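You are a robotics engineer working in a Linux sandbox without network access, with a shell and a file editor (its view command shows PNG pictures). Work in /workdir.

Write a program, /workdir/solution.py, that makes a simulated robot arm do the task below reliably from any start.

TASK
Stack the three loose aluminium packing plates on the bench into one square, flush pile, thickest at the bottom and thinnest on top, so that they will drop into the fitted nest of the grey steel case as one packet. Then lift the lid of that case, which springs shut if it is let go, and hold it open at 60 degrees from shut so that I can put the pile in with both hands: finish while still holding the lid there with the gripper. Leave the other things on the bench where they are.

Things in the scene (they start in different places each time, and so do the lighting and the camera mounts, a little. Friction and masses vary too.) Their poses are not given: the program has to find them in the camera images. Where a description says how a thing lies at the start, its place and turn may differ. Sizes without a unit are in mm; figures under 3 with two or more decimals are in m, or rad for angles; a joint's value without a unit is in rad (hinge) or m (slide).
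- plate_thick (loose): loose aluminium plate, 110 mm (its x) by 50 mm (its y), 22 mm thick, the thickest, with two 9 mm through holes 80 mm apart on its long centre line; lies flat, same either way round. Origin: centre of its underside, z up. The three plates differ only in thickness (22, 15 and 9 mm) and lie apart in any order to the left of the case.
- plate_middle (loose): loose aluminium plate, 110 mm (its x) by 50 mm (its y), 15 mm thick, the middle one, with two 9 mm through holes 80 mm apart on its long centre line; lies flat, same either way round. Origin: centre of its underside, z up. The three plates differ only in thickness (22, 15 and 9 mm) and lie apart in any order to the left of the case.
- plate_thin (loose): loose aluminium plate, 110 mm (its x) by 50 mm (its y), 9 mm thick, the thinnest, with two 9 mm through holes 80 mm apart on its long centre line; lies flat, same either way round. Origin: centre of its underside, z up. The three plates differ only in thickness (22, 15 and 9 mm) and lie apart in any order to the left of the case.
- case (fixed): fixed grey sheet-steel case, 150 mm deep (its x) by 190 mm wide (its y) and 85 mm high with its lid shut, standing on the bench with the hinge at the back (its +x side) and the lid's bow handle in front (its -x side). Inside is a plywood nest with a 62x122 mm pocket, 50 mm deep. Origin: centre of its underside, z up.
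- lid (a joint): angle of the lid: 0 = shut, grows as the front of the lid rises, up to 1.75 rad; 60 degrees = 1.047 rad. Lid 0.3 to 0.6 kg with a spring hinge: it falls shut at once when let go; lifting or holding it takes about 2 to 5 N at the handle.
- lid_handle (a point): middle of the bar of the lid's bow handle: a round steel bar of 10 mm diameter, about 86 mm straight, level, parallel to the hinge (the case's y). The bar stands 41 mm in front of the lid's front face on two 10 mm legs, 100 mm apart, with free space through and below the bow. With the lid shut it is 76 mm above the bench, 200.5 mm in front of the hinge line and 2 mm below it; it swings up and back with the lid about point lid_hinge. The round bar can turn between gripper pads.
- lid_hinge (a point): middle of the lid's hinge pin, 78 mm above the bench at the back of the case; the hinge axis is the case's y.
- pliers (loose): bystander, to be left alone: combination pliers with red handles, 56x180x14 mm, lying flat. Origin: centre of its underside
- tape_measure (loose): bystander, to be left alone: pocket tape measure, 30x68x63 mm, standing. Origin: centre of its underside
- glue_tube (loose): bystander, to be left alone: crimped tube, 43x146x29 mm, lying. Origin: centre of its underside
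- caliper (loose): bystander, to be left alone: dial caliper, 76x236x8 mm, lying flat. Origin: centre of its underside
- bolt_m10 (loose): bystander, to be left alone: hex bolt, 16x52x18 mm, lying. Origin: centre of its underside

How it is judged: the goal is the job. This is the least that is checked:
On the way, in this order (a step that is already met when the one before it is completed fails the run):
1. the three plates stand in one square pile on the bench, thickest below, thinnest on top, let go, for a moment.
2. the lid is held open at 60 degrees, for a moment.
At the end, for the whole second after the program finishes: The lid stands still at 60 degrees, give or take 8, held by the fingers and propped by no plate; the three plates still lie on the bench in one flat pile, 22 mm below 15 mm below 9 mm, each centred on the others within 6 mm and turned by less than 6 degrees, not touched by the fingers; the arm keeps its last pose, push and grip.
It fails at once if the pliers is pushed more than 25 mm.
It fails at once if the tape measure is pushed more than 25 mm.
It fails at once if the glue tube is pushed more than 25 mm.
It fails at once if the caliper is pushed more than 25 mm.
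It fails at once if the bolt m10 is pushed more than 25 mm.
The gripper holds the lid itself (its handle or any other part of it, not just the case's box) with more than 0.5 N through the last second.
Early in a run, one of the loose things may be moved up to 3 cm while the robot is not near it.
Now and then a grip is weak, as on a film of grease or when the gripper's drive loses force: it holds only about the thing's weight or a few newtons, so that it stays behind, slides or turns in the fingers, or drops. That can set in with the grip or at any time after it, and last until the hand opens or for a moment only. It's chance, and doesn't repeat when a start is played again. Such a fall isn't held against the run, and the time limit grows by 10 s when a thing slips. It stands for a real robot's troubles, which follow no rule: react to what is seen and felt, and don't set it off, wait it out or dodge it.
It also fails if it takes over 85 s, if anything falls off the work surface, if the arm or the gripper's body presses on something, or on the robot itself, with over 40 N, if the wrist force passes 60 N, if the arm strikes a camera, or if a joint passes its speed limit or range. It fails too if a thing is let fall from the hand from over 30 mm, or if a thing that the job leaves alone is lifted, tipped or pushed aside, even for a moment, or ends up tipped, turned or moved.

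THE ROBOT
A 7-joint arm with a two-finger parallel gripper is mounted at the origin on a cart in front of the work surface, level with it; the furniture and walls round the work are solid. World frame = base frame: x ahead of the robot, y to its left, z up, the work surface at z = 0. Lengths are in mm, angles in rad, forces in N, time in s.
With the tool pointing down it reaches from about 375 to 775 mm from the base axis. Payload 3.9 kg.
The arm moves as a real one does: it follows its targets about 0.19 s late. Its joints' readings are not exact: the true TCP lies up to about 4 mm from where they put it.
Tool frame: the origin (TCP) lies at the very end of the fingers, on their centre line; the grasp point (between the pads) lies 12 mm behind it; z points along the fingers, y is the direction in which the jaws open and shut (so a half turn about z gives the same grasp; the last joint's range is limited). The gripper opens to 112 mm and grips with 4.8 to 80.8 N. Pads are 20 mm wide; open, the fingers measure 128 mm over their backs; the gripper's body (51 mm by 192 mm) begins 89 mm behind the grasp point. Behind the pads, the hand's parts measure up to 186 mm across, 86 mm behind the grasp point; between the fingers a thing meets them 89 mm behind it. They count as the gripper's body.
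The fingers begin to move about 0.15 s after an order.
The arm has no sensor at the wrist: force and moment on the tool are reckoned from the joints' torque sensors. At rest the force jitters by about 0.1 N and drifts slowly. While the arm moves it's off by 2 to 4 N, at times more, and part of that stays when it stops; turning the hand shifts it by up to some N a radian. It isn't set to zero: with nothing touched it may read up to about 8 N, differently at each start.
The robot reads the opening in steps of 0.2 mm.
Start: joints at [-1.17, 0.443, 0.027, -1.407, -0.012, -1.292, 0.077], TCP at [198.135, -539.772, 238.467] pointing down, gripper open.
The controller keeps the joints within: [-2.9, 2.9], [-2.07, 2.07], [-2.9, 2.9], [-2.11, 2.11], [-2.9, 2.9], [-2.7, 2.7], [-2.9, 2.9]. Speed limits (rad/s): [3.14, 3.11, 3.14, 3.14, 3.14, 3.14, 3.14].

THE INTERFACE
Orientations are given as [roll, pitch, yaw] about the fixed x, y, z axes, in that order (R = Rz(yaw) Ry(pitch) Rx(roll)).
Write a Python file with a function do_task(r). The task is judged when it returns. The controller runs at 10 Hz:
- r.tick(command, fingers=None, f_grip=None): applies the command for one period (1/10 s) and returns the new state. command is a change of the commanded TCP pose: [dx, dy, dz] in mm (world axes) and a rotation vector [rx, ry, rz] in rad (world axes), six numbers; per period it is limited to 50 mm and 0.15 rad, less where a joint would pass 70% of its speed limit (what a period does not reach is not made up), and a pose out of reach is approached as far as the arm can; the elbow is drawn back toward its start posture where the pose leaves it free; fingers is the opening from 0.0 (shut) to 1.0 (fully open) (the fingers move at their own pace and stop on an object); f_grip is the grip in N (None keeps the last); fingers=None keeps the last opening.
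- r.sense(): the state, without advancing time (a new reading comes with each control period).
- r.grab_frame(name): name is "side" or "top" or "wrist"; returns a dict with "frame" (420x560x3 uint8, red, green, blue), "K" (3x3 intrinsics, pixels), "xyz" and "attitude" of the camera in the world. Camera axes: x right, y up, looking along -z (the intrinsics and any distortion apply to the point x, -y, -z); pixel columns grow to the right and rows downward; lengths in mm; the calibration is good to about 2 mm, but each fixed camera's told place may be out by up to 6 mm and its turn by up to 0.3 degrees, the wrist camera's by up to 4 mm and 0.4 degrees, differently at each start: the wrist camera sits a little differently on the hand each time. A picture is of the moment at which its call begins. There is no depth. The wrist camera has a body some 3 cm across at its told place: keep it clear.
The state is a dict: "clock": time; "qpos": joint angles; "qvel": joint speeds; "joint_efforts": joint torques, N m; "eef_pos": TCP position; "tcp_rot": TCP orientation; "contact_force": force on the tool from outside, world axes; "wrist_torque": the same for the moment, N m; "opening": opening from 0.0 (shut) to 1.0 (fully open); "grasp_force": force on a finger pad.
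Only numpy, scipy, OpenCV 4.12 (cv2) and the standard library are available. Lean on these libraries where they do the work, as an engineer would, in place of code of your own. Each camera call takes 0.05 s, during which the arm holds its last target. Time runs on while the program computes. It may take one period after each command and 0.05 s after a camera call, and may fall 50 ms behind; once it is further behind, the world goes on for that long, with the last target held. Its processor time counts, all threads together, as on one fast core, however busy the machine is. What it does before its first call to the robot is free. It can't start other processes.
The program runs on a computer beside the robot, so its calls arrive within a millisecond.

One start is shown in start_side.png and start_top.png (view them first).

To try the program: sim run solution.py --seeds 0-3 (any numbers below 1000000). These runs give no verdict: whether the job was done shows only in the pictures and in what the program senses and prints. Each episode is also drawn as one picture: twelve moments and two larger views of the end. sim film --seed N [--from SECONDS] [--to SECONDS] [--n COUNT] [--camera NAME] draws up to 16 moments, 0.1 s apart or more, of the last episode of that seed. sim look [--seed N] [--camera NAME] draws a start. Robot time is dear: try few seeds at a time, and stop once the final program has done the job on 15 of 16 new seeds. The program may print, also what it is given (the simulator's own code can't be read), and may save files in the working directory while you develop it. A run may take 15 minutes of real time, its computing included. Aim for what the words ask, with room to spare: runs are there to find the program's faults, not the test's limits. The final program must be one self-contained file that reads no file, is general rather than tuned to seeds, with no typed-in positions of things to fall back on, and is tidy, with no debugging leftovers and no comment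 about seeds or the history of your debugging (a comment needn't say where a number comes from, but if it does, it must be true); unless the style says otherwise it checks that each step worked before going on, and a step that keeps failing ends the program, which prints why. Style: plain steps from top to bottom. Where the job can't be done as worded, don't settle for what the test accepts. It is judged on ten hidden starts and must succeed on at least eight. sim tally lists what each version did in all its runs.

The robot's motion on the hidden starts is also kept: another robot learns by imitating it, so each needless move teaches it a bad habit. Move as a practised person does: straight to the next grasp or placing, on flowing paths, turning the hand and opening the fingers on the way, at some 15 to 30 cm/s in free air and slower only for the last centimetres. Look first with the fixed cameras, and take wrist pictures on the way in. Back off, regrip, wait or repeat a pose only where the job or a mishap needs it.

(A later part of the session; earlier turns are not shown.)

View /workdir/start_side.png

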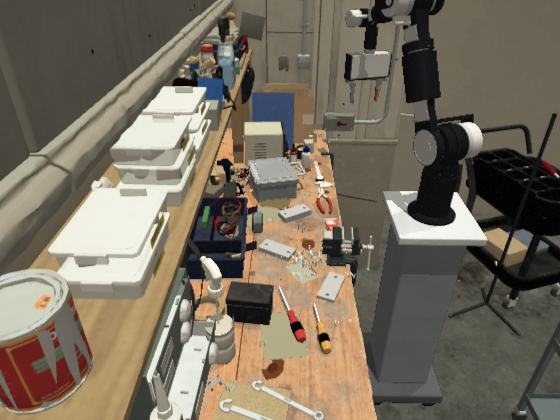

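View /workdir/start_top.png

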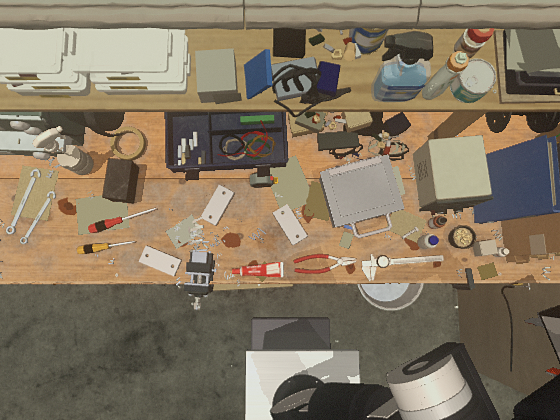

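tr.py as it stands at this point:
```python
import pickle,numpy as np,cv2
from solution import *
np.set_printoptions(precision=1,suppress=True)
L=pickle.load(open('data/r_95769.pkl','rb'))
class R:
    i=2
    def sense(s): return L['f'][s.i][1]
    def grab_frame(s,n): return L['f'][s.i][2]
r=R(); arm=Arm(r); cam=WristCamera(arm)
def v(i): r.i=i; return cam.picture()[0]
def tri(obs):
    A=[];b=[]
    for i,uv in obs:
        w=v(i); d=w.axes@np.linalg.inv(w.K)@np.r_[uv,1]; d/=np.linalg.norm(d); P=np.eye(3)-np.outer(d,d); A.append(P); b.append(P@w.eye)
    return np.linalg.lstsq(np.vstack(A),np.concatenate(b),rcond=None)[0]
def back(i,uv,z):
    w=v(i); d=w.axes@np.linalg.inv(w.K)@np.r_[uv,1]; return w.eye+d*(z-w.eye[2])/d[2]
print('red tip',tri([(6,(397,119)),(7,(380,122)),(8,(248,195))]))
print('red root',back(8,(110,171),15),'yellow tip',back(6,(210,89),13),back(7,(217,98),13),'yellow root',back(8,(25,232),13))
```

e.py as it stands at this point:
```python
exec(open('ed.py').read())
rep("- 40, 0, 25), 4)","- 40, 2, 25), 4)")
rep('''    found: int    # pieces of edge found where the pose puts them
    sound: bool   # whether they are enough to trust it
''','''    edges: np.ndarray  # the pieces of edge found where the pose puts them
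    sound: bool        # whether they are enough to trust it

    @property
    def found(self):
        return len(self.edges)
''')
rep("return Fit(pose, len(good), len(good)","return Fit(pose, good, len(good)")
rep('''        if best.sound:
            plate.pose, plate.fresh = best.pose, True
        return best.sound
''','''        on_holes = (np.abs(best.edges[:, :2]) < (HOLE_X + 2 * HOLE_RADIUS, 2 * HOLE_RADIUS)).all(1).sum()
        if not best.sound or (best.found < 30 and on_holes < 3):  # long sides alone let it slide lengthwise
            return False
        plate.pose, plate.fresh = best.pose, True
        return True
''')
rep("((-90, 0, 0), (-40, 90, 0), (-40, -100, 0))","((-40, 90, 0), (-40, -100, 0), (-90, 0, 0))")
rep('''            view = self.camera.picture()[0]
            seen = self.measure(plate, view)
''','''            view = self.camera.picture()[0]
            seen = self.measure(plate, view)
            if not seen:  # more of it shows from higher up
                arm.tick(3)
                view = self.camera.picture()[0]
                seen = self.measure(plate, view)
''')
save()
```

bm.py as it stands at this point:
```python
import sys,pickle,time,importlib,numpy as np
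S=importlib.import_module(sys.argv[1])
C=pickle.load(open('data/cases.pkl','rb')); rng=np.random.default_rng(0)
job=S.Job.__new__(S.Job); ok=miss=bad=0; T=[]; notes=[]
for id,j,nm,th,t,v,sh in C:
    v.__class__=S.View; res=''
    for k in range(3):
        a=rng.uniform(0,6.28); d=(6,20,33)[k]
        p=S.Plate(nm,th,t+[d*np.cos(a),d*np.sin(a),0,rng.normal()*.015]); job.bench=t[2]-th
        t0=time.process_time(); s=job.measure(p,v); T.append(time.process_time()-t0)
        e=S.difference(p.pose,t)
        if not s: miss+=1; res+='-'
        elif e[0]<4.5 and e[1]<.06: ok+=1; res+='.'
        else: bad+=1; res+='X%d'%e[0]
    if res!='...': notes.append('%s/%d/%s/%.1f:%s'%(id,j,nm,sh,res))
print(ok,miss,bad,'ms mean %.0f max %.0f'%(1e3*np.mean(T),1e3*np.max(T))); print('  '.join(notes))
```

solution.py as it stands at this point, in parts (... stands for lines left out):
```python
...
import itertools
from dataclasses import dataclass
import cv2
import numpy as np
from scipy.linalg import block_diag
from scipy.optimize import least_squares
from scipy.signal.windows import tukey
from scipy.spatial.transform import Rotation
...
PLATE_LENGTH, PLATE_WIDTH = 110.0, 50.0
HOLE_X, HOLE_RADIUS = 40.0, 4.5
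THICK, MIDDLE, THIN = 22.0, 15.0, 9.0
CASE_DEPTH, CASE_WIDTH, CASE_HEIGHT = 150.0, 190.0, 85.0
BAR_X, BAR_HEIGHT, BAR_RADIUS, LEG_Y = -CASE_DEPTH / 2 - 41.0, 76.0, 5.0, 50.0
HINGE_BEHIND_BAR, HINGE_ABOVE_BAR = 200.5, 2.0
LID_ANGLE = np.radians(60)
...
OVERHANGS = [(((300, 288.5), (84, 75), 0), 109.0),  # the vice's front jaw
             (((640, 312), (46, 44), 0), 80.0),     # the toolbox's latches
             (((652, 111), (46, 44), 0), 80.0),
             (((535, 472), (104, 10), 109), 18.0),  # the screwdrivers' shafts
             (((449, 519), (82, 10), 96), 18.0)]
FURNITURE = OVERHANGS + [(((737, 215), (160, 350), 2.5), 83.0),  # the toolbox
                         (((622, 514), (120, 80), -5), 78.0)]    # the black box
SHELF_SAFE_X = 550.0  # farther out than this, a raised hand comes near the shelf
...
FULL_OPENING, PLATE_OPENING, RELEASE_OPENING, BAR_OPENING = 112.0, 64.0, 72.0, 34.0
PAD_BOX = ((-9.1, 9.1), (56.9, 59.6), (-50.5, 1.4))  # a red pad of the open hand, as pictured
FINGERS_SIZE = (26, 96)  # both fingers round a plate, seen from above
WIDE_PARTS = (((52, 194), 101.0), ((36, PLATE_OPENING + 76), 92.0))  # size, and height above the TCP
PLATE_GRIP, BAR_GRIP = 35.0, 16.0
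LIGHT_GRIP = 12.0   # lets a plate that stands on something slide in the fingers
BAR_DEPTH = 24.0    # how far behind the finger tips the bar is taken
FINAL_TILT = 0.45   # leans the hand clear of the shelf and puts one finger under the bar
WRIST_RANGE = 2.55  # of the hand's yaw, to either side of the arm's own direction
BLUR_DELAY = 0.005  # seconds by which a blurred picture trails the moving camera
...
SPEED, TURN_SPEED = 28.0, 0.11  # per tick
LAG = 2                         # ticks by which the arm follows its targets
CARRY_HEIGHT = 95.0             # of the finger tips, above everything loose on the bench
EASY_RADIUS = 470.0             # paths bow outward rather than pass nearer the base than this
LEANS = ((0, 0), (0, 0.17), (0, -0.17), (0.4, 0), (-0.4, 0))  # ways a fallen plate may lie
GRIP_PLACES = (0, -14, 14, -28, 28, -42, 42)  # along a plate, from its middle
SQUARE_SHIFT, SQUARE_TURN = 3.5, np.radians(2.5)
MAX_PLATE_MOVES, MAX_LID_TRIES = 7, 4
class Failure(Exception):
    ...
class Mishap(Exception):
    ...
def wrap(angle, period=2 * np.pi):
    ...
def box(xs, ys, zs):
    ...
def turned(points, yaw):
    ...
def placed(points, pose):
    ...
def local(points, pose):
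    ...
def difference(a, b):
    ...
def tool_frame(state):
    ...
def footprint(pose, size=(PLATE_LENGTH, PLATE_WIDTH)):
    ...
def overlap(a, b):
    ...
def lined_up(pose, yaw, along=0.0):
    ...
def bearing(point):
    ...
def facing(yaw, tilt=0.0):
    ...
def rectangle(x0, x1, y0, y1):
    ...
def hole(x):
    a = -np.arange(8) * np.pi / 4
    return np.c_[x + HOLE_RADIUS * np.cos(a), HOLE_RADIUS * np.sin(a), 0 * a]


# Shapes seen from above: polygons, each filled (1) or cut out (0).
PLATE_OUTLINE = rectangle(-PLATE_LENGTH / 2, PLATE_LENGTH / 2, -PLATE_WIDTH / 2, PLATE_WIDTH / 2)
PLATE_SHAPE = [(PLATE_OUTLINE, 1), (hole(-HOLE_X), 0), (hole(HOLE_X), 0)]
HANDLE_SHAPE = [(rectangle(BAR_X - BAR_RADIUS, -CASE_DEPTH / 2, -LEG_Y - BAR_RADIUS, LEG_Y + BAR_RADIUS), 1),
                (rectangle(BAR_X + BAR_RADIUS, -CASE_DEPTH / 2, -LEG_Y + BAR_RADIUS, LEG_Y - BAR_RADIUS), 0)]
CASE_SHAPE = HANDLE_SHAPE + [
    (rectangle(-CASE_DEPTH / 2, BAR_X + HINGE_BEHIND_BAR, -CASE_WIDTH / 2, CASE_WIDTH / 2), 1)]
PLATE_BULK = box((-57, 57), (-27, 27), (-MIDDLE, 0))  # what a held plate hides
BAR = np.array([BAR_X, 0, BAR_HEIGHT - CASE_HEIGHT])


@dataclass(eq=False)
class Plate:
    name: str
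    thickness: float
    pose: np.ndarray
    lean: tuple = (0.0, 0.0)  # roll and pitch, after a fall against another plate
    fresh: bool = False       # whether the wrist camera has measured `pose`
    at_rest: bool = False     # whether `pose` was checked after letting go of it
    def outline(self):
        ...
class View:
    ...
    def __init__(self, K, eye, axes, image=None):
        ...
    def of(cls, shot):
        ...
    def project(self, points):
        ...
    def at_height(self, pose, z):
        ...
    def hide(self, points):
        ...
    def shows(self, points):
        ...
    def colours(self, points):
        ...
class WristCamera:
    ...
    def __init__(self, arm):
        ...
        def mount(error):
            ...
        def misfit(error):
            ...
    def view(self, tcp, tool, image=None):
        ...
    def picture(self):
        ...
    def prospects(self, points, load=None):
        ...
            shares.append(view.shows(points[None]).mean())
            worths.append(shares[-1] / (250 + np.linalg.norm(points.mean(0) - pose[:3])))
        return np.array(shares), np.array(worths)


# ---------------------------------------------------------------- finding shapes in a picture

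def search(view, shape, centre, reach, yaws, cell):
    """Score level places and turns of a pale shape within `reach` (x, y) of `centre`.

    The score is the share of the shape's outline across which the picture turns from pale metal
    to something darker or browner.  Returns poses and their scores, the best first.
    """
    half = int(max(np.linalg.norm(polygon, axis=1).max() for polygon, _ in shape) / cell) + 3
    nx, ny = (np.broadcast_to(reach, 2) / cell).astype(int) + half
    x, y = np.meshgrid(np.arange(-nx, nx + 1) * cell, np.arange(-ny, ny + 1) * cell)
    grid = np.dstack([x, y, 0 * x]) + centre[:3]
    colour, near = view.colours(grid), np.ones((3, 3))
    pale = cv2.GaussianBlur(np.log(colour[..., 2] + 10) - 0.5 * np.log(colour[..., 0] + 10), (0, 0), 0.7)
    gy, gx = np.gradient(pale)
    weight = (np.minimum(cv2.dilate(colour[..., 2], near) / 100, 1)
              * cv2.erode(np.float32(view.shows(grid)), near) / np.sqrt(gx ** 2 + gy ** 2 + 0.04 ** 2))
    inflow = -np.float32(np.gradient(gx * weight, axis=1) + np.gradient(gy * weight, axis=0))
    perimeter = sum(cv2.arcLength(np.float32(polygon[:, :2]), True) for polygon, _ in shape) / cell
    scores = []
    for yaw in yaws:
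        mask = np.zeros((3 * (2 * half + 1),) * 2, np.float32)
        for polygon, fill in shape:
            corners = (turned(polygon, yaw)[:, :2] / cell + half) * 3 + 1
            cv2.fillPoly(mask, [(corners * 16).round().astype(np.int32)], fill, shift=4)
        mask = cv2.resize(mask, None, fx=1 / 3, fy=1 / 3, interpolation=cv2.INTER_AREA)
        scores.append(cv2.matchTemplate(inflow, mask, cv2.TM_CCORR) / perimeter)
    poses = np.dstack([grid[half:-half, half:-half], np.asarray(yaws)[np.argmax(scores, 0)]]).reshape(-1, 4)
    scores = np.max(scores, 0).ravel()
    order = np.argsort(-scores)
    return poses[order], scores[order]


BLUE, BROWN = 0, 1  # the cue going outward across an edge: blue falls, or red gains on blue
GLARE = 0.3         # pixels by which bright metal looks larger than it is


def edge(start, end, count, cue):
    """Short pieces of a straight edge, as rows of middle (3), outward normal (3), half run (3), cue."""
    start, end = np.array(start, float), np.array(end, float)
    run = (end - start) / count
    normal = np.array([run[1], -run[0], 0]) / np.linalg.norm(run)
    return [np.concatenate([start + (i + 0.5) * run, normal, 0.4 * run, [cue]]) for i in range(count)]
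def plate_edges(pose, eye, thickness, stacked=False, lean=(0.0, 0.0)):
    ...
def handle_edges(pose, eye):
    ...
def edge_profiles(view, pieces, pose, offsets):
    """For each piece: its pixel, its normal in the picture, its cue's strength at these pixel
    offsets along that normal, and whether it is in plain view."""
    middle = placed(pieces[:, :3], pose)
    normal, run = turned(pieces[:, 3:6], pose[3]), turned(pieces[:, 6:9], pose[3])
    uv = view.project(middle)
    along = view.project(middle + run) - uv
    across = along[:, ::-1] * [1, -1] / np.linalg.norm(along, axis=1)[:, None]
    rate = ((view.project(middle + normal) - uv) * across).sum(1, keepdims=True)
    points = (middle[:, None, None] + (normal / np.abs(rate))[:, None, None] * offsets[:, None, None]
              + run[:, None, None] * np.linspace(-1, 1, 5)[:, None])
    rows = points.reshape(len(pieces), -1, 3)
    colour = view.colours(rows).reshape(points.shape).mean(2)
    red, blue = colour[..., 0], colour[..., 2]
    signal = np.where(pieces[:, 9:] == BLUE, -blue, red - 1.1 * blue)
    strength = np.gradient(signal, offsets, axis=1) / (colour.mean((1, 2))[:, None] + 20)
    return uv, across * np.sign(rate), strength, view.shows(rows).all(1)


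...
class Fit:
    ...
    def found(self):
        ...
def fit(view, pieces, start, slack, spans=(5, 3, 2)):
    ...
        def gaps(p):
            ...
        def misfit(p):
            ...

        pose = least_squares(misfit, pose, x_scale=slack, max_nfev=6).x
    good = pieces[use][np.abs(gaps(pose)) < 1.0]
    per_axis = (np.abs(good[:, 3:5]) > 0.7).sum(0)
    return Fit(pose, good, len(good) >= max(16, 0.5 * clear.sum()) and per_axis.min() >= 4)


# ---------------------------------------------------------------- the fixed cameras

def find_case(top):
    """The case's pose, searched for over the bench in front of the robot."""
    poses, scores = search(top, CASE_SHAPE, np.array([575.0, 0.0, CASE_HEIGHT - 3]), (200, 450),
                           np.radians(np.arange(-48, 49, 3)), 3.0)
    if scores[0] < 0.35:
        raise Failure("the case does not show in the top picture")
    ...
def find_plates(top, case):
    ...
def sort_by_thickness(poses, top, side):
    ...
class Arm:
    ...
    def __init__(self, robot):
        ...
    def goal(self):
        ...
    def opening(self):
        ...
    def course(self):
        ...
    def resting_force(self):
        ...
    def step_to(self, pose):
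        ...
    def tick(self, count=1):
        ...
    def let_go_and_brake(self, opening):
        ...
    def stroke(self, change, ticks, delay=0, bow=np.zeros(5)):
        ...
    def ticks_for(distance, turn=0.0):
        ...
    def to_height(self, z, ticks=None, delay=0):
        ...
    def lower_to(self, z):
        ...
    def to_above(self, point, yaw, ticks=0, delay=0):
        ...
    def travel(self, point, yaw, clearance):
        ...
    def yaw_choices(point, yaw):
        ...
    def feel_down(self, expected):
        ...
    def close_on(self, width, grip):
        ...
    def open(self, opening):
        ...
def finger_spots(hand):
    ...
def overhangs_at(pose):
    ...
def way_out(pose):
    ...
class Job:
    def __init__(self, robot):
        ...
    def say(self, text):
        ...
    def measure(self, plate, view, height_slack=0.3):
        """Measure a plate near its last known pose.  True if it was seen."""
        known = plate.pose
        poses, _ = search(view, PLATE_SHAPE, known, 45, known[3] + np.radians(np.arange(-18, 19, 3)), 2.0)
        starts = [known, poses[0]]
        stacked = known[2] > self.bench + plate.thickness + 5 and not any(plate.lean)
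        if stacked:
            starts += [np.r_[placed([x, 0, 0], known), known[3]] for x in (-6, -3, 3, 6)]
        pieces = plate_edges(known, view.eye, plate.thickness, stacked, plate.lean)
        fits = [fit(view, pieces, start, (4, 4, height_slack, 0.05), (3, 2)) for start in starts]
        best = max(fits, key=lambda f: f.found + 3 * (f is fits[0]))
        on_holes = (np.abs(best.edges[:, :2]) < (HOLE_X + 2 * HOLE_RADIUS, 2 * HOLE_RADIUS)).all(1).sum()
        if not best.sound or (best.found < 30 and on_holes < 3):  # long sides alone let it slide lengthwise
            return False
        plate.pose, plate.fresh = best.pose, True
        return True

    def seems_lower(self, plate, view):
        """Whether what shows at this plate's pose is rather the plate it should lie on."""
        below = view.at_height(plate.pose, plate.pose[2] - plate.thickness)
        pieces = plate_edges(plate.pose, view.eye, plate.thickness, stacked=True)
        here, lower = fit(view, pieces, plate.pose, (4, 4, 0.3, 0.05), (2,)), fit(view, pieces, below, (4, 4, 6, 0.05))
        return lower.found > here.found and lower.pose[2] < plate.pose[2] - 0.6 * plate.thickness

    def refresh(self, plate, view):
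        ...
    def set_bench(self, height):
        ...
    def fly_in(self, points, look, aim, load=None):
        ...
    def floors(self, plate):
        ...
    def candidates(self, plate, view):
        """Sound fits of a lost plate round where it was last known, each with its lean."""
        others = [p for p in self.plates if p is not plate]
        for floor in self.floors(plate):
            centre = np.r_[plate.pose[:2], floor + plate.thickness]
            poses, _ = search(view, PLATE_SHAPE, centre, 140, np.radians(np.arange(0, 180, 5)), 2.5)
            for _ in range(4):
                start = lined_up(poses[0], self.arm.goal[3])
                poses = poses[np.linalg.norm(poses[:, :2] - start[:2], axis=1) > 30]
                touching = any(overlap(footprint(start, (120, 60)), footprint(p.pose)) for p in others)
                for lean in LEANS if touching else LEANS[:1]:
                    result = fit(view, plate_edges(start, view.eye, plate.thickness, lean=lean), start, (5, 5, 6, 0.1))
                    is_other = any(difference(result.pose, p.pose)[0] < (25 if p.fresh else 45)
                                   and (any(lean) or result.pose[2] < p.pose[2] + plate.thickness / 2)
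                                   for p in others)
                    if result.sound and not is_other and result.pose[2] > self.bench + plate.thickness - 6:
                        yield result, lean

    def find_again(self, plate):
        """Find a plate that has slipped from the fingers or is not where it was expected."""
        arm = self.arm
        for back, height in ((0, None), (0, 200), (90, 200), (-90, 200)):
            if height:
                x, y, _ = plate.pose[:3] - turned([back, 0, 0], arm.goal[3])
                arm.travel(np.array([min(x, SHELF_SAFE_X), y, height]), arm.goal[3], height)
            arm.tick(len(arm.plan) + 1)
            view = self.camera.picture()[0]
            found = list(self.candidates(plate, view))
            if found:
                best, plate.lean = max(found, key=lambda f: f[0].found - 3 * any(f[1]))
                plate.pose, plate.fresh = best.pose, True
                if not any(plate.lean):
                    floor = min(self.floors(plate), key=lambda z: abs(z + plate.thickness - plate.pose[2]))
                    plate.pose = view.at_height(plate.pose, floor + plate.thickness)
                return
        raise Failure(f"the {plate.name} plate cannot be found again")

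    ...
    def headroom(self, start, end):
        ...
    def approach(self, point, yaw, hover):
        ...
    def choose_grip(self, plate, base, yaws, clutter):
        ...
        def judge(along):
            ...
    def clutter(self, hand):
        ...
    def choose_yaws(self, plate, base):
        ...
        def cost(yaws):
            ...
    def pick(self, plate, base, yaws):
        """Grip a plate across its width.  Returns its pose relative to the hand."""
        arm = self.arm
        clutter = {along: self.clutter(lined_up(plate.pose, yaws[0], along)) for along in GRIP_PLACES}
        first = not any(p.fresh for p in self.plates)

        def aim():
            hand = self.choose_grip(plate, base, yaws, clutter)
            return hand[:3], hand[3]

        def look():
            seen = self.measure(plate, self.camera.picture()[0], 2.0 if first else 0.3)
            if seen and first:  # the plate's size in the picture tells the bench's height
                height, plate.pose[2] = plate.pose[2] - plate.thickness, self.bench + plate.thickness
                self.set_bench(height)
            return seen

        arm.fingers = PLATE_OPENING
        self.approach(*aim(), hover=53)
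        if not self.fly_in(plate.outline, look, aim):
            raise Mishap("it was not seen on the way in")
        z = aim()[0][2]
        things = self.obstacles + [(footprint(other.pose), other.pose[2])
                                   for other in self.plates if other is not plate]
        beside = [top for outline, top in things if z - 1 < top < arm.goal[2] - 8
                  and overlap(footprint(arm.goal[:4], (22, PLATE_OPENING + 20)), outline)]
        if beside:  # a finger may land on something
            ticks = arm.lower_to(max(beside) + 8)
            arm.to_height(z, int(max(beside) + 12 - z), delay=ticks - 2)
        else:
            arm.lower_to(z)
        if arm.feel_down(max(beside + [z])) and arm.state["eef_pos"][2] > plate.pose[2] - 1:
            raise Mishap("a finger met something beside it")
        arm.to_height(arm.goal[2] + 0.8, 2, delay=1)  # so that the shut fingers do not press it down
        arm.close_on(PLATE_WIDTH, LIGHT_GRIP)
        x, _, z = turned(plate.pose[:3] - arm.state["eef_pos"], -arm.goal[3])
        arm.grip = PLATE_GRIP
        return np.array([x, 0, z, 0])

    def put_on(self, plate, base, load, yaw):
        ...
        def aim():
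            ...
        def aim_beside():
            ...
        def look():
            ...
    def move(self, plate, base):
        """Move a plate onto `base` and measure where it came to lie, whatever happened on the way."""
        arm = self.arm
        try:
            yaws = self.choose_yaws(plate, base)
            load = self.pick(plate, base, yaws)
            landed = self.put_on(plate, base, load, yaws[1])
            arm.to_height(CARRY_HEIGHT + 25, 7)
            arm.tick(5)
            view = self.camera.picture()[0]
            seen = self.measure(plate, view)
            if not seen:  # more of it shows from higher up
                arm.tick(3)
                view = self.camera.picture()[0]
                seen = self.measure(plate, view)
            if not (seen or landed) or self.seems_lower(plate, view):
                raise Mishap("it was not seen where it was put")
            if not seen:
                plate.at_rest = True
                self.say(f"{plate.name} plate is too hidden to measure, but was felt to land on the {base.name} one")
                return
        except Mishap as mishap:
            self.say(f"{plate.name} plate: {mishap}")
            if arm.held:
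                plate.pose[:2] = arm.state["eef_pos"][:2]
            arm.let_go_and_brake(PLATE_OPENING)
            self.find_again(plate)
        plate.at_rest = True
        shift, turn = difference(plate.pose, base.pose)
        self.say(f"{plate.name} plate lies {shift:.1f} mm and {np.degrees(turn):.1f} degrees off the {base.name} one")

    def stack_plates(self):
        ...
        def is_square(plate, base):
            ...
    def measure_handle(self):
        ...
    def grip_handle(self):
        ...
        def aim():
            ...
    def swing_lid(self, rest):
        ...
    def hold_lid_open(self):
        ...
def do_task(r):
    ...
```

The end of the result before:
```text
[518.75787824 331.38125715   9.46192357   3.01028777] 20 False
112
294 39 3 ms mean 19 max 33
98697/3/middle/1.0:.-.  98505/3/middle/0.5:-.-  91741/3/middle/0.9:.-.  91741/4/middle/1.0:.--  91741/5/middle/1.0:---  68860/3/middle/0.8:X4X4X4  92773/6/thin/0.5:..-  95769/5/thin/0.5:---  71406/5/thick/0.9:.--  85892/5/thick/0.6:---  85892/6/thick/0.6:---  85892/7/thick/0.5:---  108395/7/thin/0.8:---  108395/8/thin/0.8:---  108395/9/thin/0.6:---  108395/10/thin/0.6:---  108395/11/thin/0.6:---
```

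```bash
cd /workdir && cat > vw.py <<'E'
import pickle,numpy as np,cv2
from solution import *
C=pickle.load(open('data/cases.pkl','rb')); t_=[]
for id,j,nm,th,t,v,sh in C:
    if (id,j,nm) in [('108395',7,'thin'),('108395',9,'thin'),('108395',5,'thin'),('91741',5,'middle'),('91741',4,'middle'),('71406',5,'thick')]:
        x,y=np.meshgrid(np.arange(-100,100,.5),np.arange(-80,80,.5)); g=placed(np.dstack([x,y,0*x]),t)
        c=v.colours(g); L=np.log(c+10)
        ims=[c[...,::-1]]+[np.dstack([np.clip(128+k*(a-np.median(a)),0,255)]*3) for a,k in((L[...,2]-.5*L[...,0],200),(L[...,2]-L[...,0],200),(L[...,0]+L[...,2]-2*L[...,1],600))]
        cv2.rectangle(ims[0]:=None,(0,0),(1,1),0) if 0 else None
        t_.append(np.hstack(ims).astype(np.uint8))
cv2.imwrite('m1.png',np.vstack(t_))
E
sed -i '/ims\[0\]:=/d' vw.py; python vw.py
```

View /workdir/m1.png

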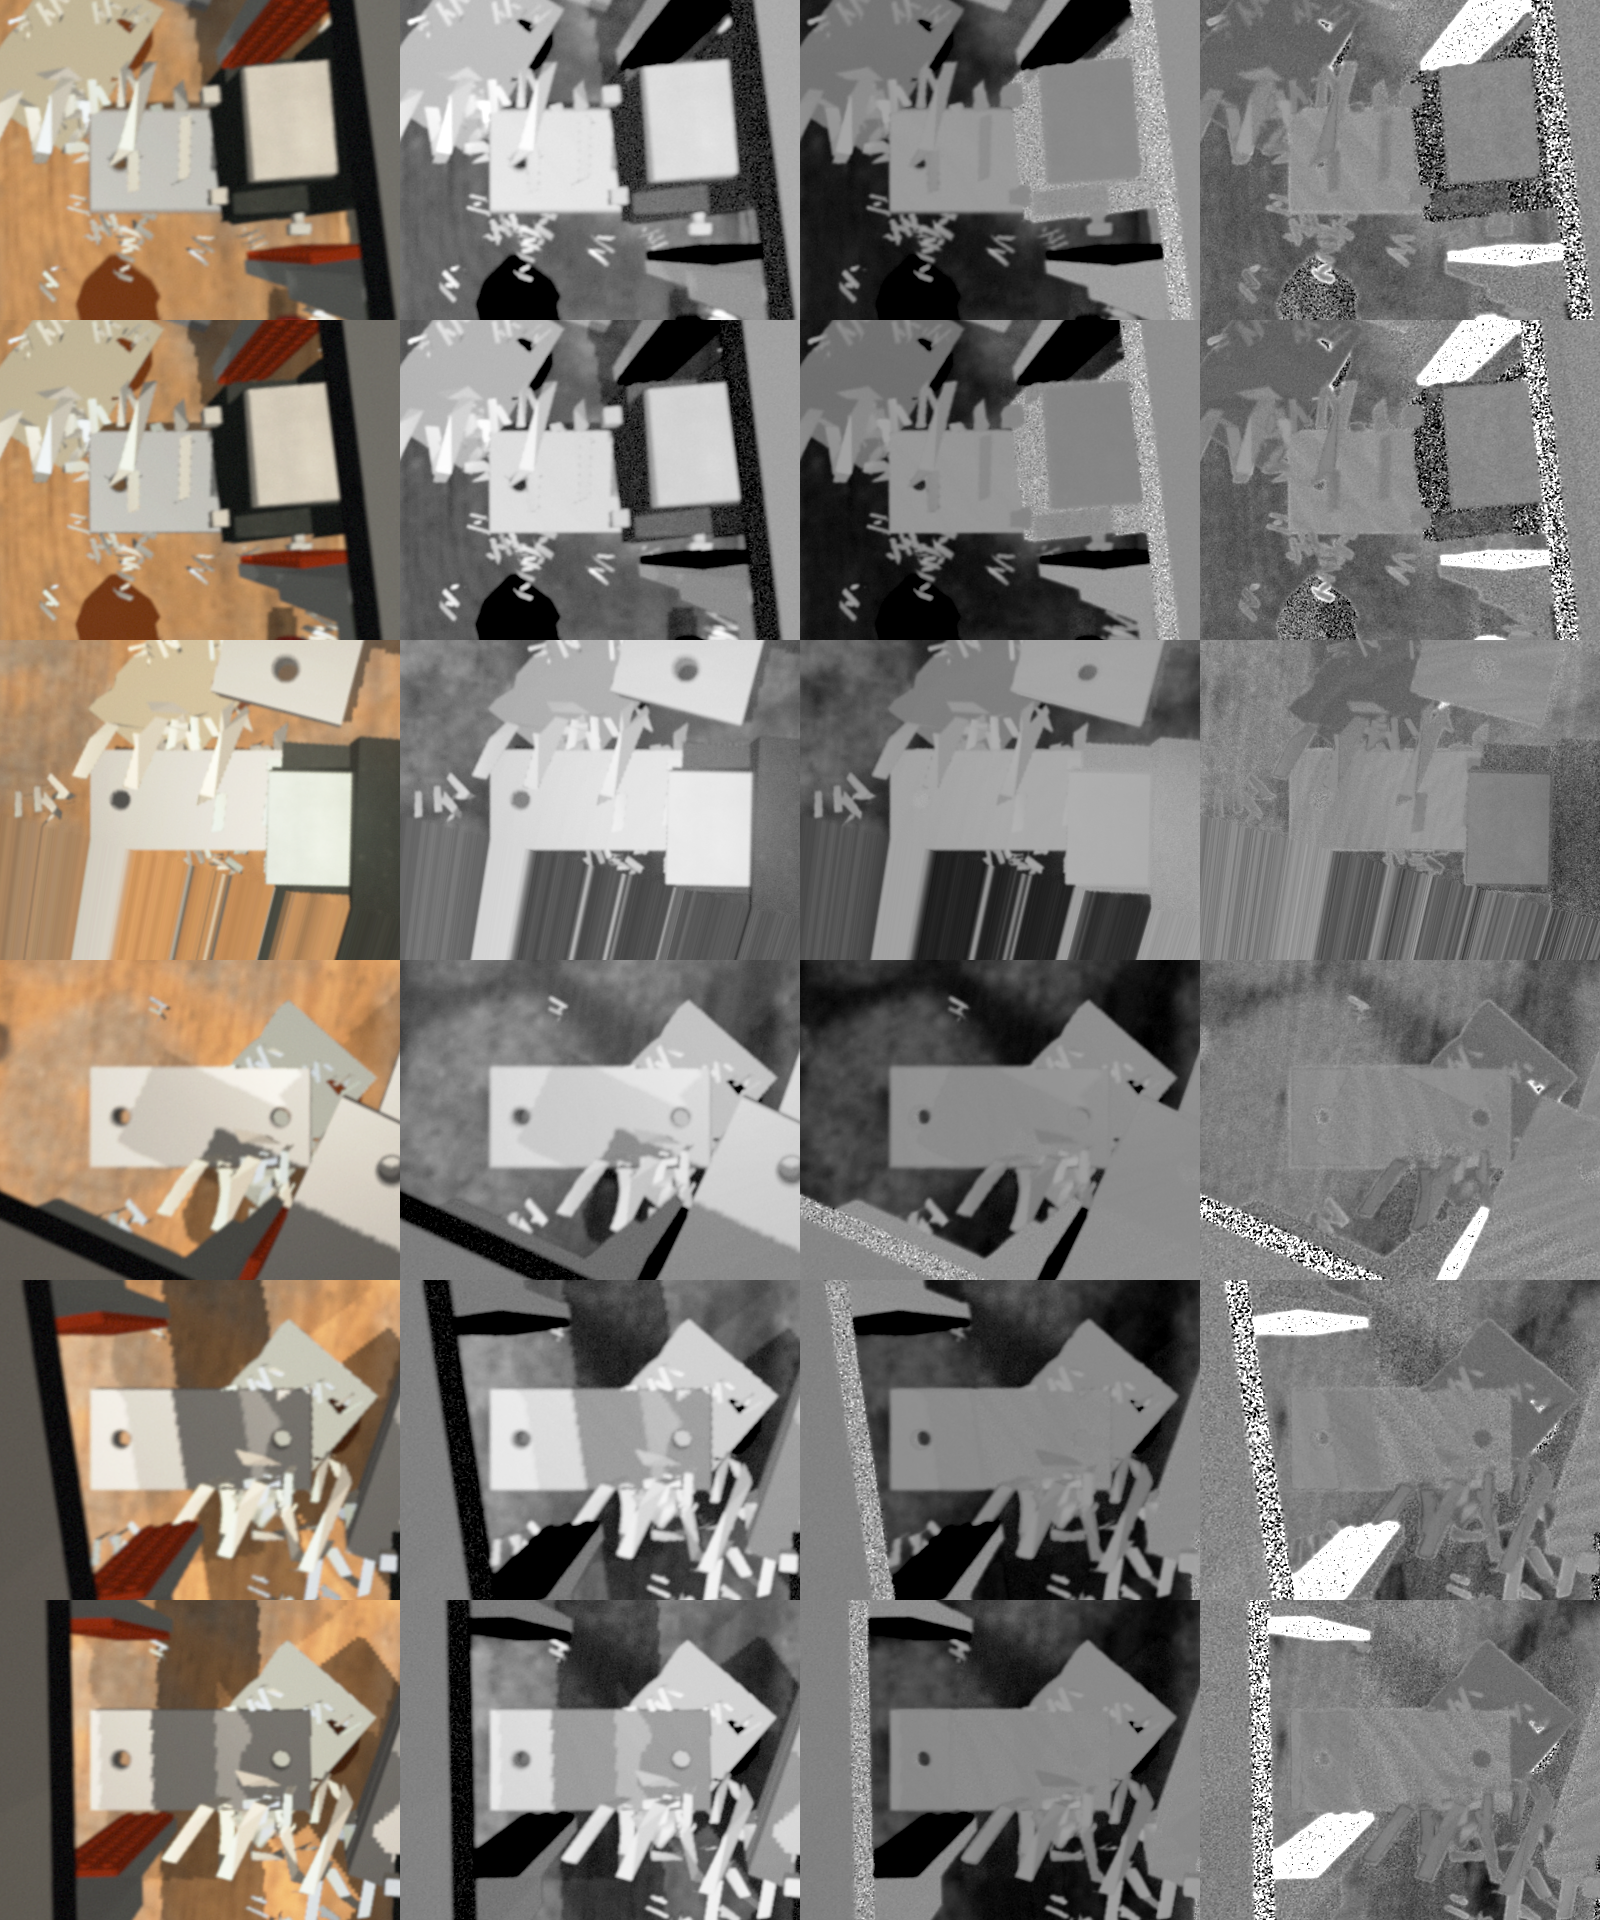

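```bash
cd /workdir && cat > e2.py <<'E'
import sys
exec(open('ed.py').read())
rep("def search(view, shape, centre, reach, yaws, cell):","def search(view, shape, centre, reach, yaws, cell, cue=PALE):")
rep("np.log(colour[..., 2] + 10) - 0.5 * np.log(colour[..., 0] + 10), (0, 0), 0.7)","np.log(colour + 10) @ np.float32(cue), (0, 0), 0.7)")
rep("def search(","import os\nP=eval(os.environ['P'])\nPALE=(-.5,0,1); GREY=P['cue']\ndef search(")
rep("BLUE, BROWN = 0, 1","BLUE, BROWN, TINT = 0, 1, 2")
rep('''    strength = np.gradient(signal, offsets, axis=1) / (colour.mean((1, 2))[:, None] + 20)
''','''    strength = np.gradient(signal, offsets, axis=1) / (colour.mean((1, 2))[:, None] + 20)
    strength = np.where(pieces[:, 9:] == TINT, np.maximum(strength if P['keep'] else 0, -P['rev']*strength), strength)
''')
rep("signal = np.where(pieces[:, 9:] == BLUE, -blue, red - 1.1 * blue)","signal = np.where(pieces[:, 9:] == BROWN, red - 1.1 * blue, -blue)")
between('''        on_holes = (np.abs''','''    def seems_lower''','''        def trusted(best):
            on_holes = (np.abs(best.edges[:, :2]) < (HOLE_X + 2 * HOLE_RADIUS, 2 * HOLE_RADIUS)).all(1).sum()
            return best.sound and (best.found >= 30 or on_holes >= 3)
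        if not trusted(best) and not stacked:
            poses, _ = search(view, PLATE_SHAPE, known, 38, known[3] + np.radians(np.arange(-P['y'], P['y']+1, 3)), 2.0, GREY)
            pieces[pieces[:,9]==BLUE,9]=TINT
            fits=[fit(view, pieces, known, (4, 4, height_slack, 0.05), (3, 2))]
            for _ in range(P['k']):
                fits.append(fit(view, pieces, poses[0], (4, 4, height_slack, 0.05), (3, 2)))
                poses=poses[np.linalg.norm(poses[:,:2]-poses[0,:2],axis=1)>6]
            best=max(fits,key=lambda f:f.found)
        if not trusted(best): return False
        plate.pose, plate.fresh = best.pose, True
        return True

''')
open('s2.py','w').write(s)
E
python e2.py
cat >> bm.py <<'E'
fa=[]
for id,j,nm,th,t,v,sh in C:
  for k in range(2):
    a=rng.uniform(0,6.28); p=S.Plate(nm,th,t+[95*np.cos(a),95*np.sin(a),0,0]); job.bench=t[2]-th
    if job.measure(p,v) and S.difference(p.pose,t)[0]>5: fa.append('%s/%d'%(id,j))
print('false',len(fa),fa)
E
python bm.py solution | tail -1
for p in "dict(cue=(-1,0,1),keep=1,rev=0,k=3,y=6)" "dict(cue=(-1,0,1),keep=1,rev=.5,k=3,y=6)" "dict(cue=(0,-2,2),keep=1,rev=.5,k=3,y=6)" "dict(cue=(-.5,-1,1.5),keep=1,rev=.3,k=3,y=6)" "dict(cue=(-.5,0,1),keep=1,rev=.3,k=3,y=6)"; do (echo "$p $(P=$p python bm.py s2)") & done; wait
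```

```text
false 2 ['81279/5', '91741/4']
dict(cue=(-1,0,1),keep=1,rev=0,k=3,y=6) 303 30 3 ms mean 22 max 44
98505/3/middle/0.5:-..  91741/3/middle/0.9:.-.  91741/4/middle/1.0:.--  91741/5/middle/1.0:-.-  68860/3/middle/0.8:X4X4X4  95769/5/thin/0.5:..-  71406/5/thick/0.9:.--  85892/5/thick/0.6:---  85892/6/thick/0.6:---  85892/7/thick/0.5:---  108395/8/thin/0.8:---  108395/9/thin/0.6:---  108395/10/thin/0.6:---  108395/11/thin/0.6:---
false 2 ['81279/5', '91741/4']
dict(cue=(-.5,0,1),keep=1,rev=.3,k=3,y=6) 301 30 5 ms mean 22 max 43
98505/3/middle/0.5:-.-  91741/5/middle/1.0:-..  68860/3/middle/0.8:X4X4X4  95769/5/thin/0.5:---  71406/5/thick/0.9:.--  85892/5/thick/0.6:---  85892/6/thick/0.6:---  85892/7/thick/0.5:---  108395/7/thin/0.8:X20-X20  108395/8/thin/0.8:---  108395/9/thin/0.6:---  108395/10/thin/0.6:---  108395/11/thin/0.6:---
false 4 ['81279/5', '91741/4', '80094/4', '103665/8']
dict(cue=(0,-2,2),keep=1,rev=.5,k=3,y=6) 313 19 4 ms mean 22 max 43
98505/3/middle/0.5:-.-  91741/3/middle/0.9:.-.  91741/4/middle/1.0:.X31-  91741/5/middle/1.0:---  68860/3/middle/0.8:X4X4X4  95769/5/thin/0.5:..-  71406/5/thick/0.9:.--  85892/5/thick/0.6:---  85892/6/thick/0.6:---  85892/7/thick/0.5:---
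false 2 ['81279/5', '91741/4']
dict(cue=(-1,0,1),keep=1,rev=.5,k=3,y=6) 314 18 4 ms mean 22 max 44
98505/3/middle/0.5:-..  91741/3/middle/0.9:.-.  91741/4/middle/1.0:.X31-  91741/5/middle/1.0:---  68860/3/middle/0.8:X4X4X4  95769/5/thin/0.5:..-  71406/5/thick/0.9:.--  85892/5/thick/0.6:---  85892/6/thick/0.6:---  85892/7/thick/0.5:---
false 2 ['81279/5', '91741/4']
dict(cue=(-.5,-1,1.5),keep=1,rev=.3,k=3,y=6) 314 18 4 ms mean 22 max 47
98505/3/middle/0.5:-.-  91741/3/middle/0.9:.-.  91741/4/middle/1.0:.X31-  91741/5/middle/1.0:-.-  68860/3/middle/0.8:X4X4X4  95769/5/thin/0.5:..-  71406/5/thick/0.9:.--  85892/5/thick/0.6:---  85892/6/thick/0.6:---  85892/7/thick/0.5:---
false 3 ['81279/5', '91741/4', '80094/5']
```

```bash
cd /workdir && sed -i "s/r_95769/r_85892/; /^print(/d" tr.py && cat >> tr.py <<'E'
print(tri([(9,(228,190)),(10,(240,178)),(14,(234,222))]),tri([(9,(318,150)),(10,(310,148)),(14,(320,187))]))
print(tri([(9,(346,207)),(10,(330,190)),(8,(449,64))]),tri([(9,(253,246)),(10,(261,219)),(14,(258,275)),(8,(380,98))]))
C=pickle.load(open('data/cases.pkl','rb')); T=[]
B=np.r_[box((350,405),(258,320),(0,45)),box((350,420),(270,312),(45,))]
for id,j,nm,th,t,w,sh in C:
    if (id,j) in [('108395',5),('108395',8),('91741',3),('91741',5),('71406',5),('85892',5),('85892',8),('81279',5)] and nm!='thin' or (id,j)==('108395',8):
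        im=w.image[:320,:,::-1].astype(np.uint8).copy()
        for p in B: cv2.circle(im,tuple(w.project(p).astype(int).tolist()),3,(0,255,0),-1)
        cv2.polylines(im,[cv2.convexHull(w.project(B).astype(np.int32))],True,(255,255,0)); T.append(im)
while len(T)%3:T.append(T[0]*0)
cv2.imwrite('m1.png',np.vstack([np.hstack(T[i:i+3]) for i in range(0,len(T),3)]))
E
python tr.py
```

View /workdir/m1.png

```text
[395.3 260.4  77.3] [397.6 305.3  81.7]
[419.1 303.3 101.6] [417.4 263.1 100.2]
```

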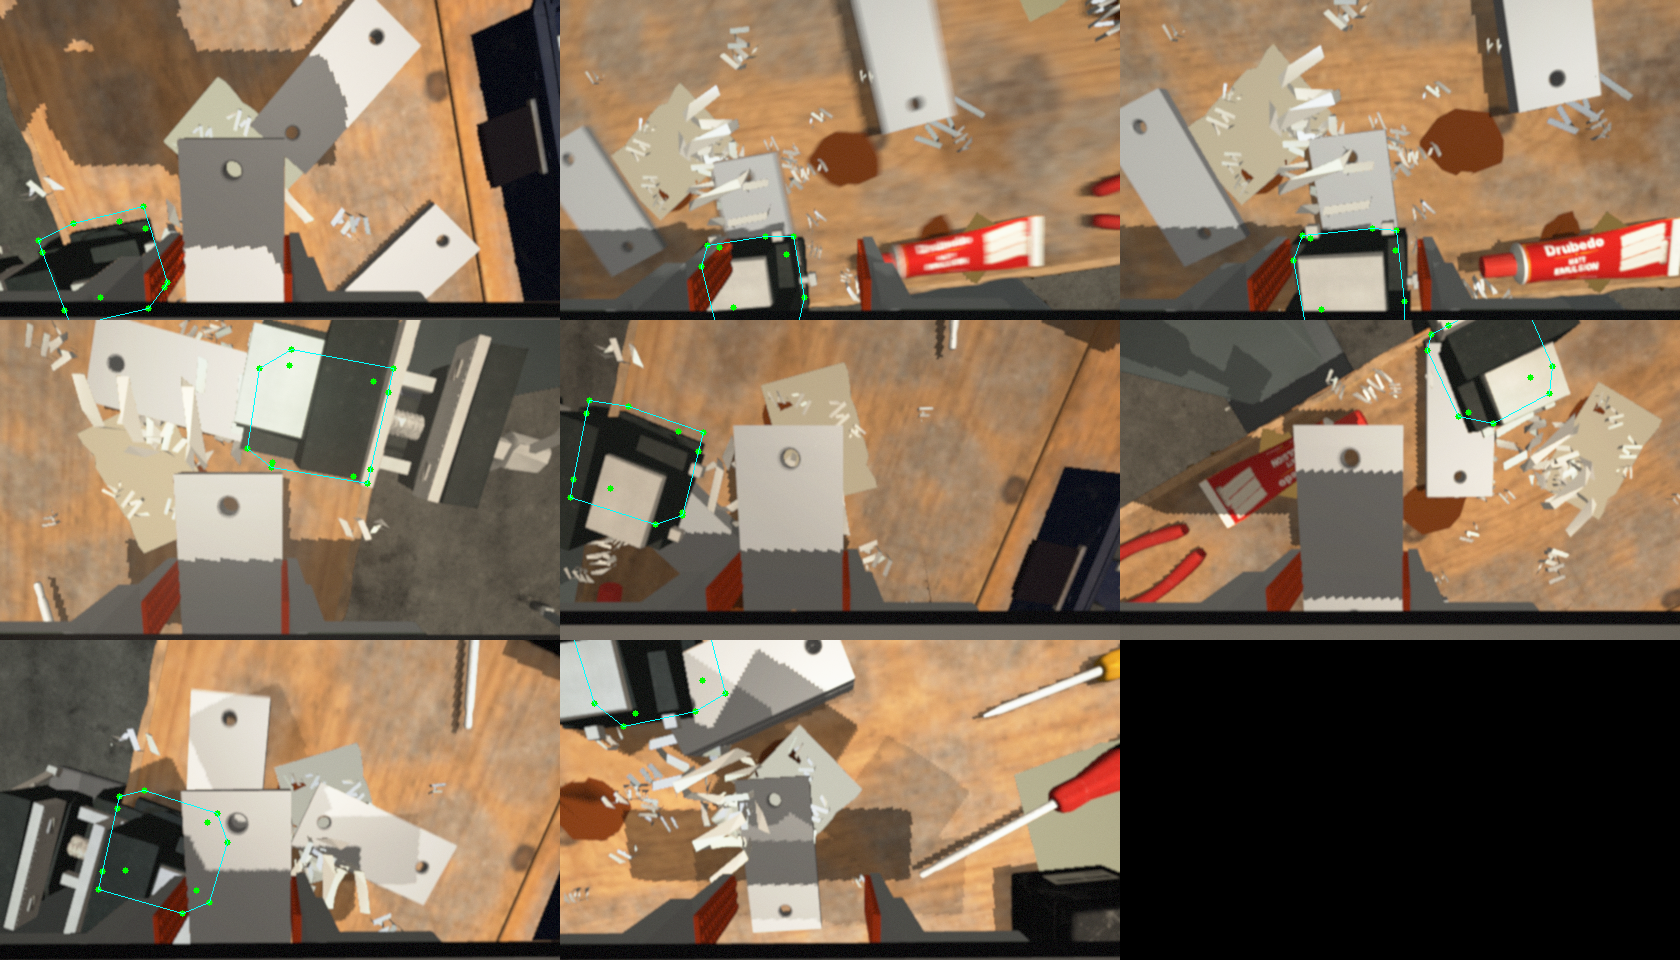

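```bash
cd /workdir && python - <<'E'
s=open('e2.py').read()
s=s.replace("open('s2.py'","""rep("        known = plate.pose\\n        poses, _ = search(view, PLATE_SHAPE, known, 45","        known = plate.pose\\n        if P['v']: view.hide(box((345,P['v']),(258,316),(15,85)))\\n        poses, _ = search(view, PLATE_SHAPE, known, 45")
rep("            poses, _ = search(view, PLATE_SHAPE, known, 38","            p0=poses\\n            poses, _ = search(view, PLATE_SHAPE, known, 38")
rep("            best=max(fits,key=lambda f:f.found)","            for _ in range(P['j']):\\n                fits.append(fit(view, pieces, p0[0], (4, 4, height_slack, 0.05), (3, 2)))\\n                p0=p0[np.linalg.norm(p0[:,:2]-p0[0,:2],axis=1)>6]\\n            best=max(fits,key=lambda f:f.found)")
open('s2.py'""")
open('e2.py','w').write(s)
E
python e2.py
for p in "v=420,j=0" "v=425,j=0" "v=420,j=2" "v=0,j=3"; do p="dict(cue=(-1,0,1),keep=1,rev=.5,k=3,y=6,$p)"; (echo "$p $(P=$p python bm.py s2)") & done; wait
```

```text
dict(cue=(-1,0,1),keep=1,rev=.5,k=3,y=6,v=425,j=0) 310 23 3 ms mean 22 max 42
98505/3/middle/0.5:---  91741/3/middle/0.9:---  91741/5/middle/1.0:---  68860/3/middle/0.8:X4X4X4  95769/5/thin/0.5:..-  71406/5/thick/0.9:---  71406/6/thick/1.0:.-.  85892/5/thick/0.6:---  85892/6/thick/0.6:---  85892/7/thick/0.5:---
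false 2 ['81279/5', '91741/4']
dict(cue=(-1,0,1),keep=1,rev=.5,k=3,y=6,v=420,j=0) 313 20 3 ms mean 22 max 44
98505/3/middle/0.5:---  91741/3/middle/0.9:.-.  91741/5/middle/1.0:---  68860/3/middle/0.8:X4X4X4  95769/5/thin/0.5:..-  71406/5/thick/0.9:---  85892/5/thick/0.6:---  85892/6/thick/0.6:---  85892/7/thick/0.5:---
false 2 ['81279/5', '91741/4']
dict(cue=(-1,0,1),keep=1,rev=.5,k=3,y=6,v=420,j=2) 314 19 3 ms mean 23 max 52
98505/3/middle/0.5:---  91741/5/middle/1.0:---  68860/3/middle/0.8:X4X4X4  95769/5/thin/0.5:..-  71406/5/thick/0.9:---  85892/5/thick/0.6:---  85892/6/thick/0.6:---  85892/7/thick/0.5:---
false 4 ['81279/5', '91741/4', '103665/8', '108395/11']
dict(cue=(-1,0,1),keep=1,rev=.5,k=3,y=6,v=0,j=3) 320 13 3 ms mean 24 max 68
98505/3/middle/0.5:-..  68860/3/middle/0.8:X4X4X4  95769/5/thin/0.5:..-  71406/5/thick/0.9:.--  85892/5/thick/0.6:---  85892/6/thick/0.6:---  85892/7/thick/0.5:---
false 3 ['81279/5', '91741/4', '103665/8']
```

```bash
cd /workdir && cat > e.py <<'E'
exec(open('ed.py').read())
rep('''def search(view, shape, centre, reach, yaws, cell):
    """Score level places and turns of a pale shape within `reach` (x, y) of `centre`.

    The score is the share of the shape's outline across which the picture turns from pale metal
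    to something darker or browner.  Returns poses and their scores, the best first.
''','''# Weights of log red, green and blue that make metal stand out; GREY is blind to shadows.
PALE, GREY = (-0.5, 0, 1), (-1, 0, 1)


def search(view, shape, centre, reach, yaws, cell, tone=PALE):
    """Score level places and turns of a metal shape within `reach` (x, y) of `centre`.

    The score is the share of the shape's outline across which the picture loses the metal's
    `tone`.  Returns poses and their scores, the best first.
''')
rep("    pale = cv2.GaussianBlur(np.log(colour[..., 2] + 10) - 0.5 * np.log(colour[..., 0] + 10), (0, 0), 0.7)\n    gy, gx = np.gradient(pale)\n",
"    gy, gx = np.gradient(cv2.GaussianBlur(np.log(colour + 10) @ np.float32(tone), (0, 0), 0.7))\n")
rep('''BLUE, BROWN = 0, 1  # the cue going outward across an edge: blue falls, or red gains on blue
GLARE = 0.3         # pixels''','''def peaks(poses, count, apart):
    """The first `count` of these poses that lie `apart` from one another."""
    for _ in range(count):
        yield poses[0]
        poses = poses[np.linalg.norm(poses[:, :2] - poses[0, :2], axis=1) > apart]


BLUE, BROWN, EITHER = range(3)  # going outward across an edge: blue falls, red gains on blue, blue changes
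GLARE = 0.3                     # pixels''')
rep('''    signal = np.where(pieces[:, 9:] == BLUE, -blue, red - 1.1 * blue)
    strength = np.gradient(signal, offsets, axis=1) / (colour.mean((1, 2))[:, None] + 20)
''','''    signal = np.where(pieces[:, 9:] == BROWN, red - 1.1 * blue, -blue)
    strength = np.gradient(signal, offsets, axis=1) / (colour.mean((1, 2))[:, None] + 20)
    strength = np.where(pieces[:, 9:] == EITHER, np.maximum(strength, -0.5 * strength), strength)
''')
rep('''# ---------------------------------------------------------------- the fixed cameras
''','''def pins_plate(result):
    """Whether a fit fixes a plate's place.  A few edges do so only with a hole among them."""
    on_holes = (np.abs(result.edges[:, :2]) < (HOLE_X + 2 * HOLE_RADIUS, 2 * HOLE_RADIUS)).all(1).sum()
    return result.sound and (result.found >= PLENTY or on_holes >= 3)


# ---------------------------------------------------------------- the fixed cameras
''')
rep("by which bright metal looks larger than it is\n","by which bright metal looks larger than it is\nPLENTY = 30                     # pieces of edge that leave no doubt about a plate\n")
between('''        known = plate.pose
        poses, _ = search(view, PLATE_SHAPE, known, 45''','    def seems_lower','''        known = plate.pose
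        stacked = known[2] > self.bench + plate.thickness + 5 and not any(plate.lean)
        pieces = plate_edges(known, view.eye, plate.thickness, stacked, plate.lean)

        def best_fit(starts):
            fits = [fit(view, pieces, start, (4, 4, height_slack, 0.05), (3, 2)) for start in [known] + starts]
            return max(fits, key=lambda f: f.found + 3 * (f is fits[0]))

        pale, _ = search(view, PLATE_SHAPE, known, 45, known[3] + np.radians(np.arange(-18, 19, 3)), 2.0)
        slid = [np.r_[placed([x, 0, 0], known), known[3]] for x in (-6, -3, 3, 6) if stacked]
        best = best_fit([pale[0]] + slid)
        if not pins_plate(best) and not stacked:  # it may lie in shadow, on something paler
            grey, _ = search(view, PLATE_SHAPE, known, 38, known[3] + np.radians(np.arange(-6, 7, 3)), 2.0, GREY)
            pieces[pieces[:, 9] == BLUE, 9] = EITHER
            best = best_fit([*peaks(pale, 3, 6), *peaks(grey, 3, 6)])
        if pins_plate(best):
            plate.pose, plate.fresh = best.pose, True
        return pins_plate(best)

''')
rep('''            for _ in range(4):
                start = lined_up(poses[0], self.arm.goal[3])
                poses = poses[np.linalg.norm(poses[:, :2] - start[:2], axis=1) > 30]
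''','''            for peak in peaks(poses, 4, 30):
                start = lined_up(peak, self.arm.goal[3])
''')
rep('''                    is_other = any(difference(result.pose, p.pose)[0] < (25 if p.fresh else 45)
                                   and (any(lean) or result.pose[2] < p.pose[2] + plate.thickness / 2)
                                   for p in others)
                    if result.sound and not is_other and result.pose[2] > self.bench + plate.thickness - 6:
''','''                    underside, doubtful = result.pose[2] - plate.thickness, any(lean) or result.found < PLENTY
                    is_other = any(difference(result.pose, p.pose)[0] < (25 if p.fresh else 45)
                                   and (doubtful or underside < p.pose[2] - plate.thickness / 2) for p in others)
                    if pins_plate(result) and not is_other and underside > self.bench - 6:
''')
rep('''    def find_again(self, plate):
        """Find a plate that has slipped from the fingers or is not where it was expected."""''','''    def find_again(self, plate, carried):
        """Find a plate that is not where it was expected.  Unless it was `carried`, it cannot have risen."""''')
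rep('''            found = list(self.candidates(plate, view))
''','''            if not carried and self.measure(plate, view) and not self.seems_lower(plate, view):
                return
            found = [f for f in self.candidates(plate, view) if carried or f[0].pose[2] < plate.pose[2] + 10]
''')
rep("        if not self.fly_in(plate.outline, look, aim):","        if not self.fly_in(plate.outline, look, aim) and not plate.at_rest:")
rep('''        arm = self.arm
        try:
            yaws = self.choose_yaws(plate, base)''','''        arm, load = self.arm, None
        try:
            yaws = self.choose_yaws(plate, base)''')
rep("            self.find_again(plate)","            self.find_again(plate, carried=load is not None)")
rep("# whether `pose` was checked after letting go of it","# whether `pose` was checked after a move or a mishap")
save()
E
python e.py; awk 'length>120{print FNR": "length}' solution.py; python bm.py solution; cat solution.py hook.py > dev.py; sim run dev.py --seeds 105-108 | grep -v drawn
```

```text
319 14 3 ms mean 25 max 66
98505/3/middle/0.5:-.-  68860/3/middle/0.8:X4X4X4  95769/5/thin/0.5:..-  71406/5/thick/0.9:.--  85892/5/thick/0.6:---  85892/6/thick/0.6:---  85892/7/thick/0.5:---
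false 3 ['81279/5', '91741/4', '103665/8']
seed 105: ran (25.3 s, 0.45 s of it while the program computed)
  peaks (forces smoothed over 0.04 s; joint_speed as a share of its limit): {'wrist_N': 22.77, 'joint_speed': 0.34}
  printed:
      9.7 s: middle plate lies 0.2 mm and 0.0 degrees off the thick one
     16.9 s: thin plate lies 1.8 mm and 0.2 degrees off the middle one
     23.9 s: the pile is made and the lid is held open
    data/r_108395.pkl
seed 106: ran (26.27 s, 0.42 s of it while the program computed)
  peaks (forces smoothed over 0.04 s; joint_speed as a share of its limit): {'wrist_N': 14.67, 'joint_speed': 0.29}
  printed:
      9.9 s: middle plate lies 0.7 mm and 0.1 degrees off the thick one
     17.4 s: thin plate lies 0.3 mm and 0.0 degrees off the middle one
     24.9 s: the pile is made and the lid is held open
    data/r_68378.pkl
seed 107: ran (11.12 s, 0.27 s of it while the program computed)
  peaks (forces smoothed over 0.04 s; joint_speed as a share of its limit): {'wrist_N': 21.21, 'joint_speed': 0.25}
  printed:
      9.6 s: middle plate lies 1.0 mm and 0.3 degrees off the thick one
    Stopped: the vice keeps the hand from the thin plate
    data/r_70940.pkl
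seed 108: ran (26.66 s, 0.46 s of it while the program computed)
  peaks (forces smoothed over 0.04 s; joint_speed as a share of its limit): {'wrist_N': 21.51, 'joint_speed': 0.27}
  printed:
      9.6 s: middle plate lies 0.8 mm and 0.0 degrees off the thick one
     19.1 s: thin plate lies 1.1 mm and 0.1 degrees off the middle one
     25.3 s: the pile is made and the lid is held open
    data/r_80522.pkl
4 run
```

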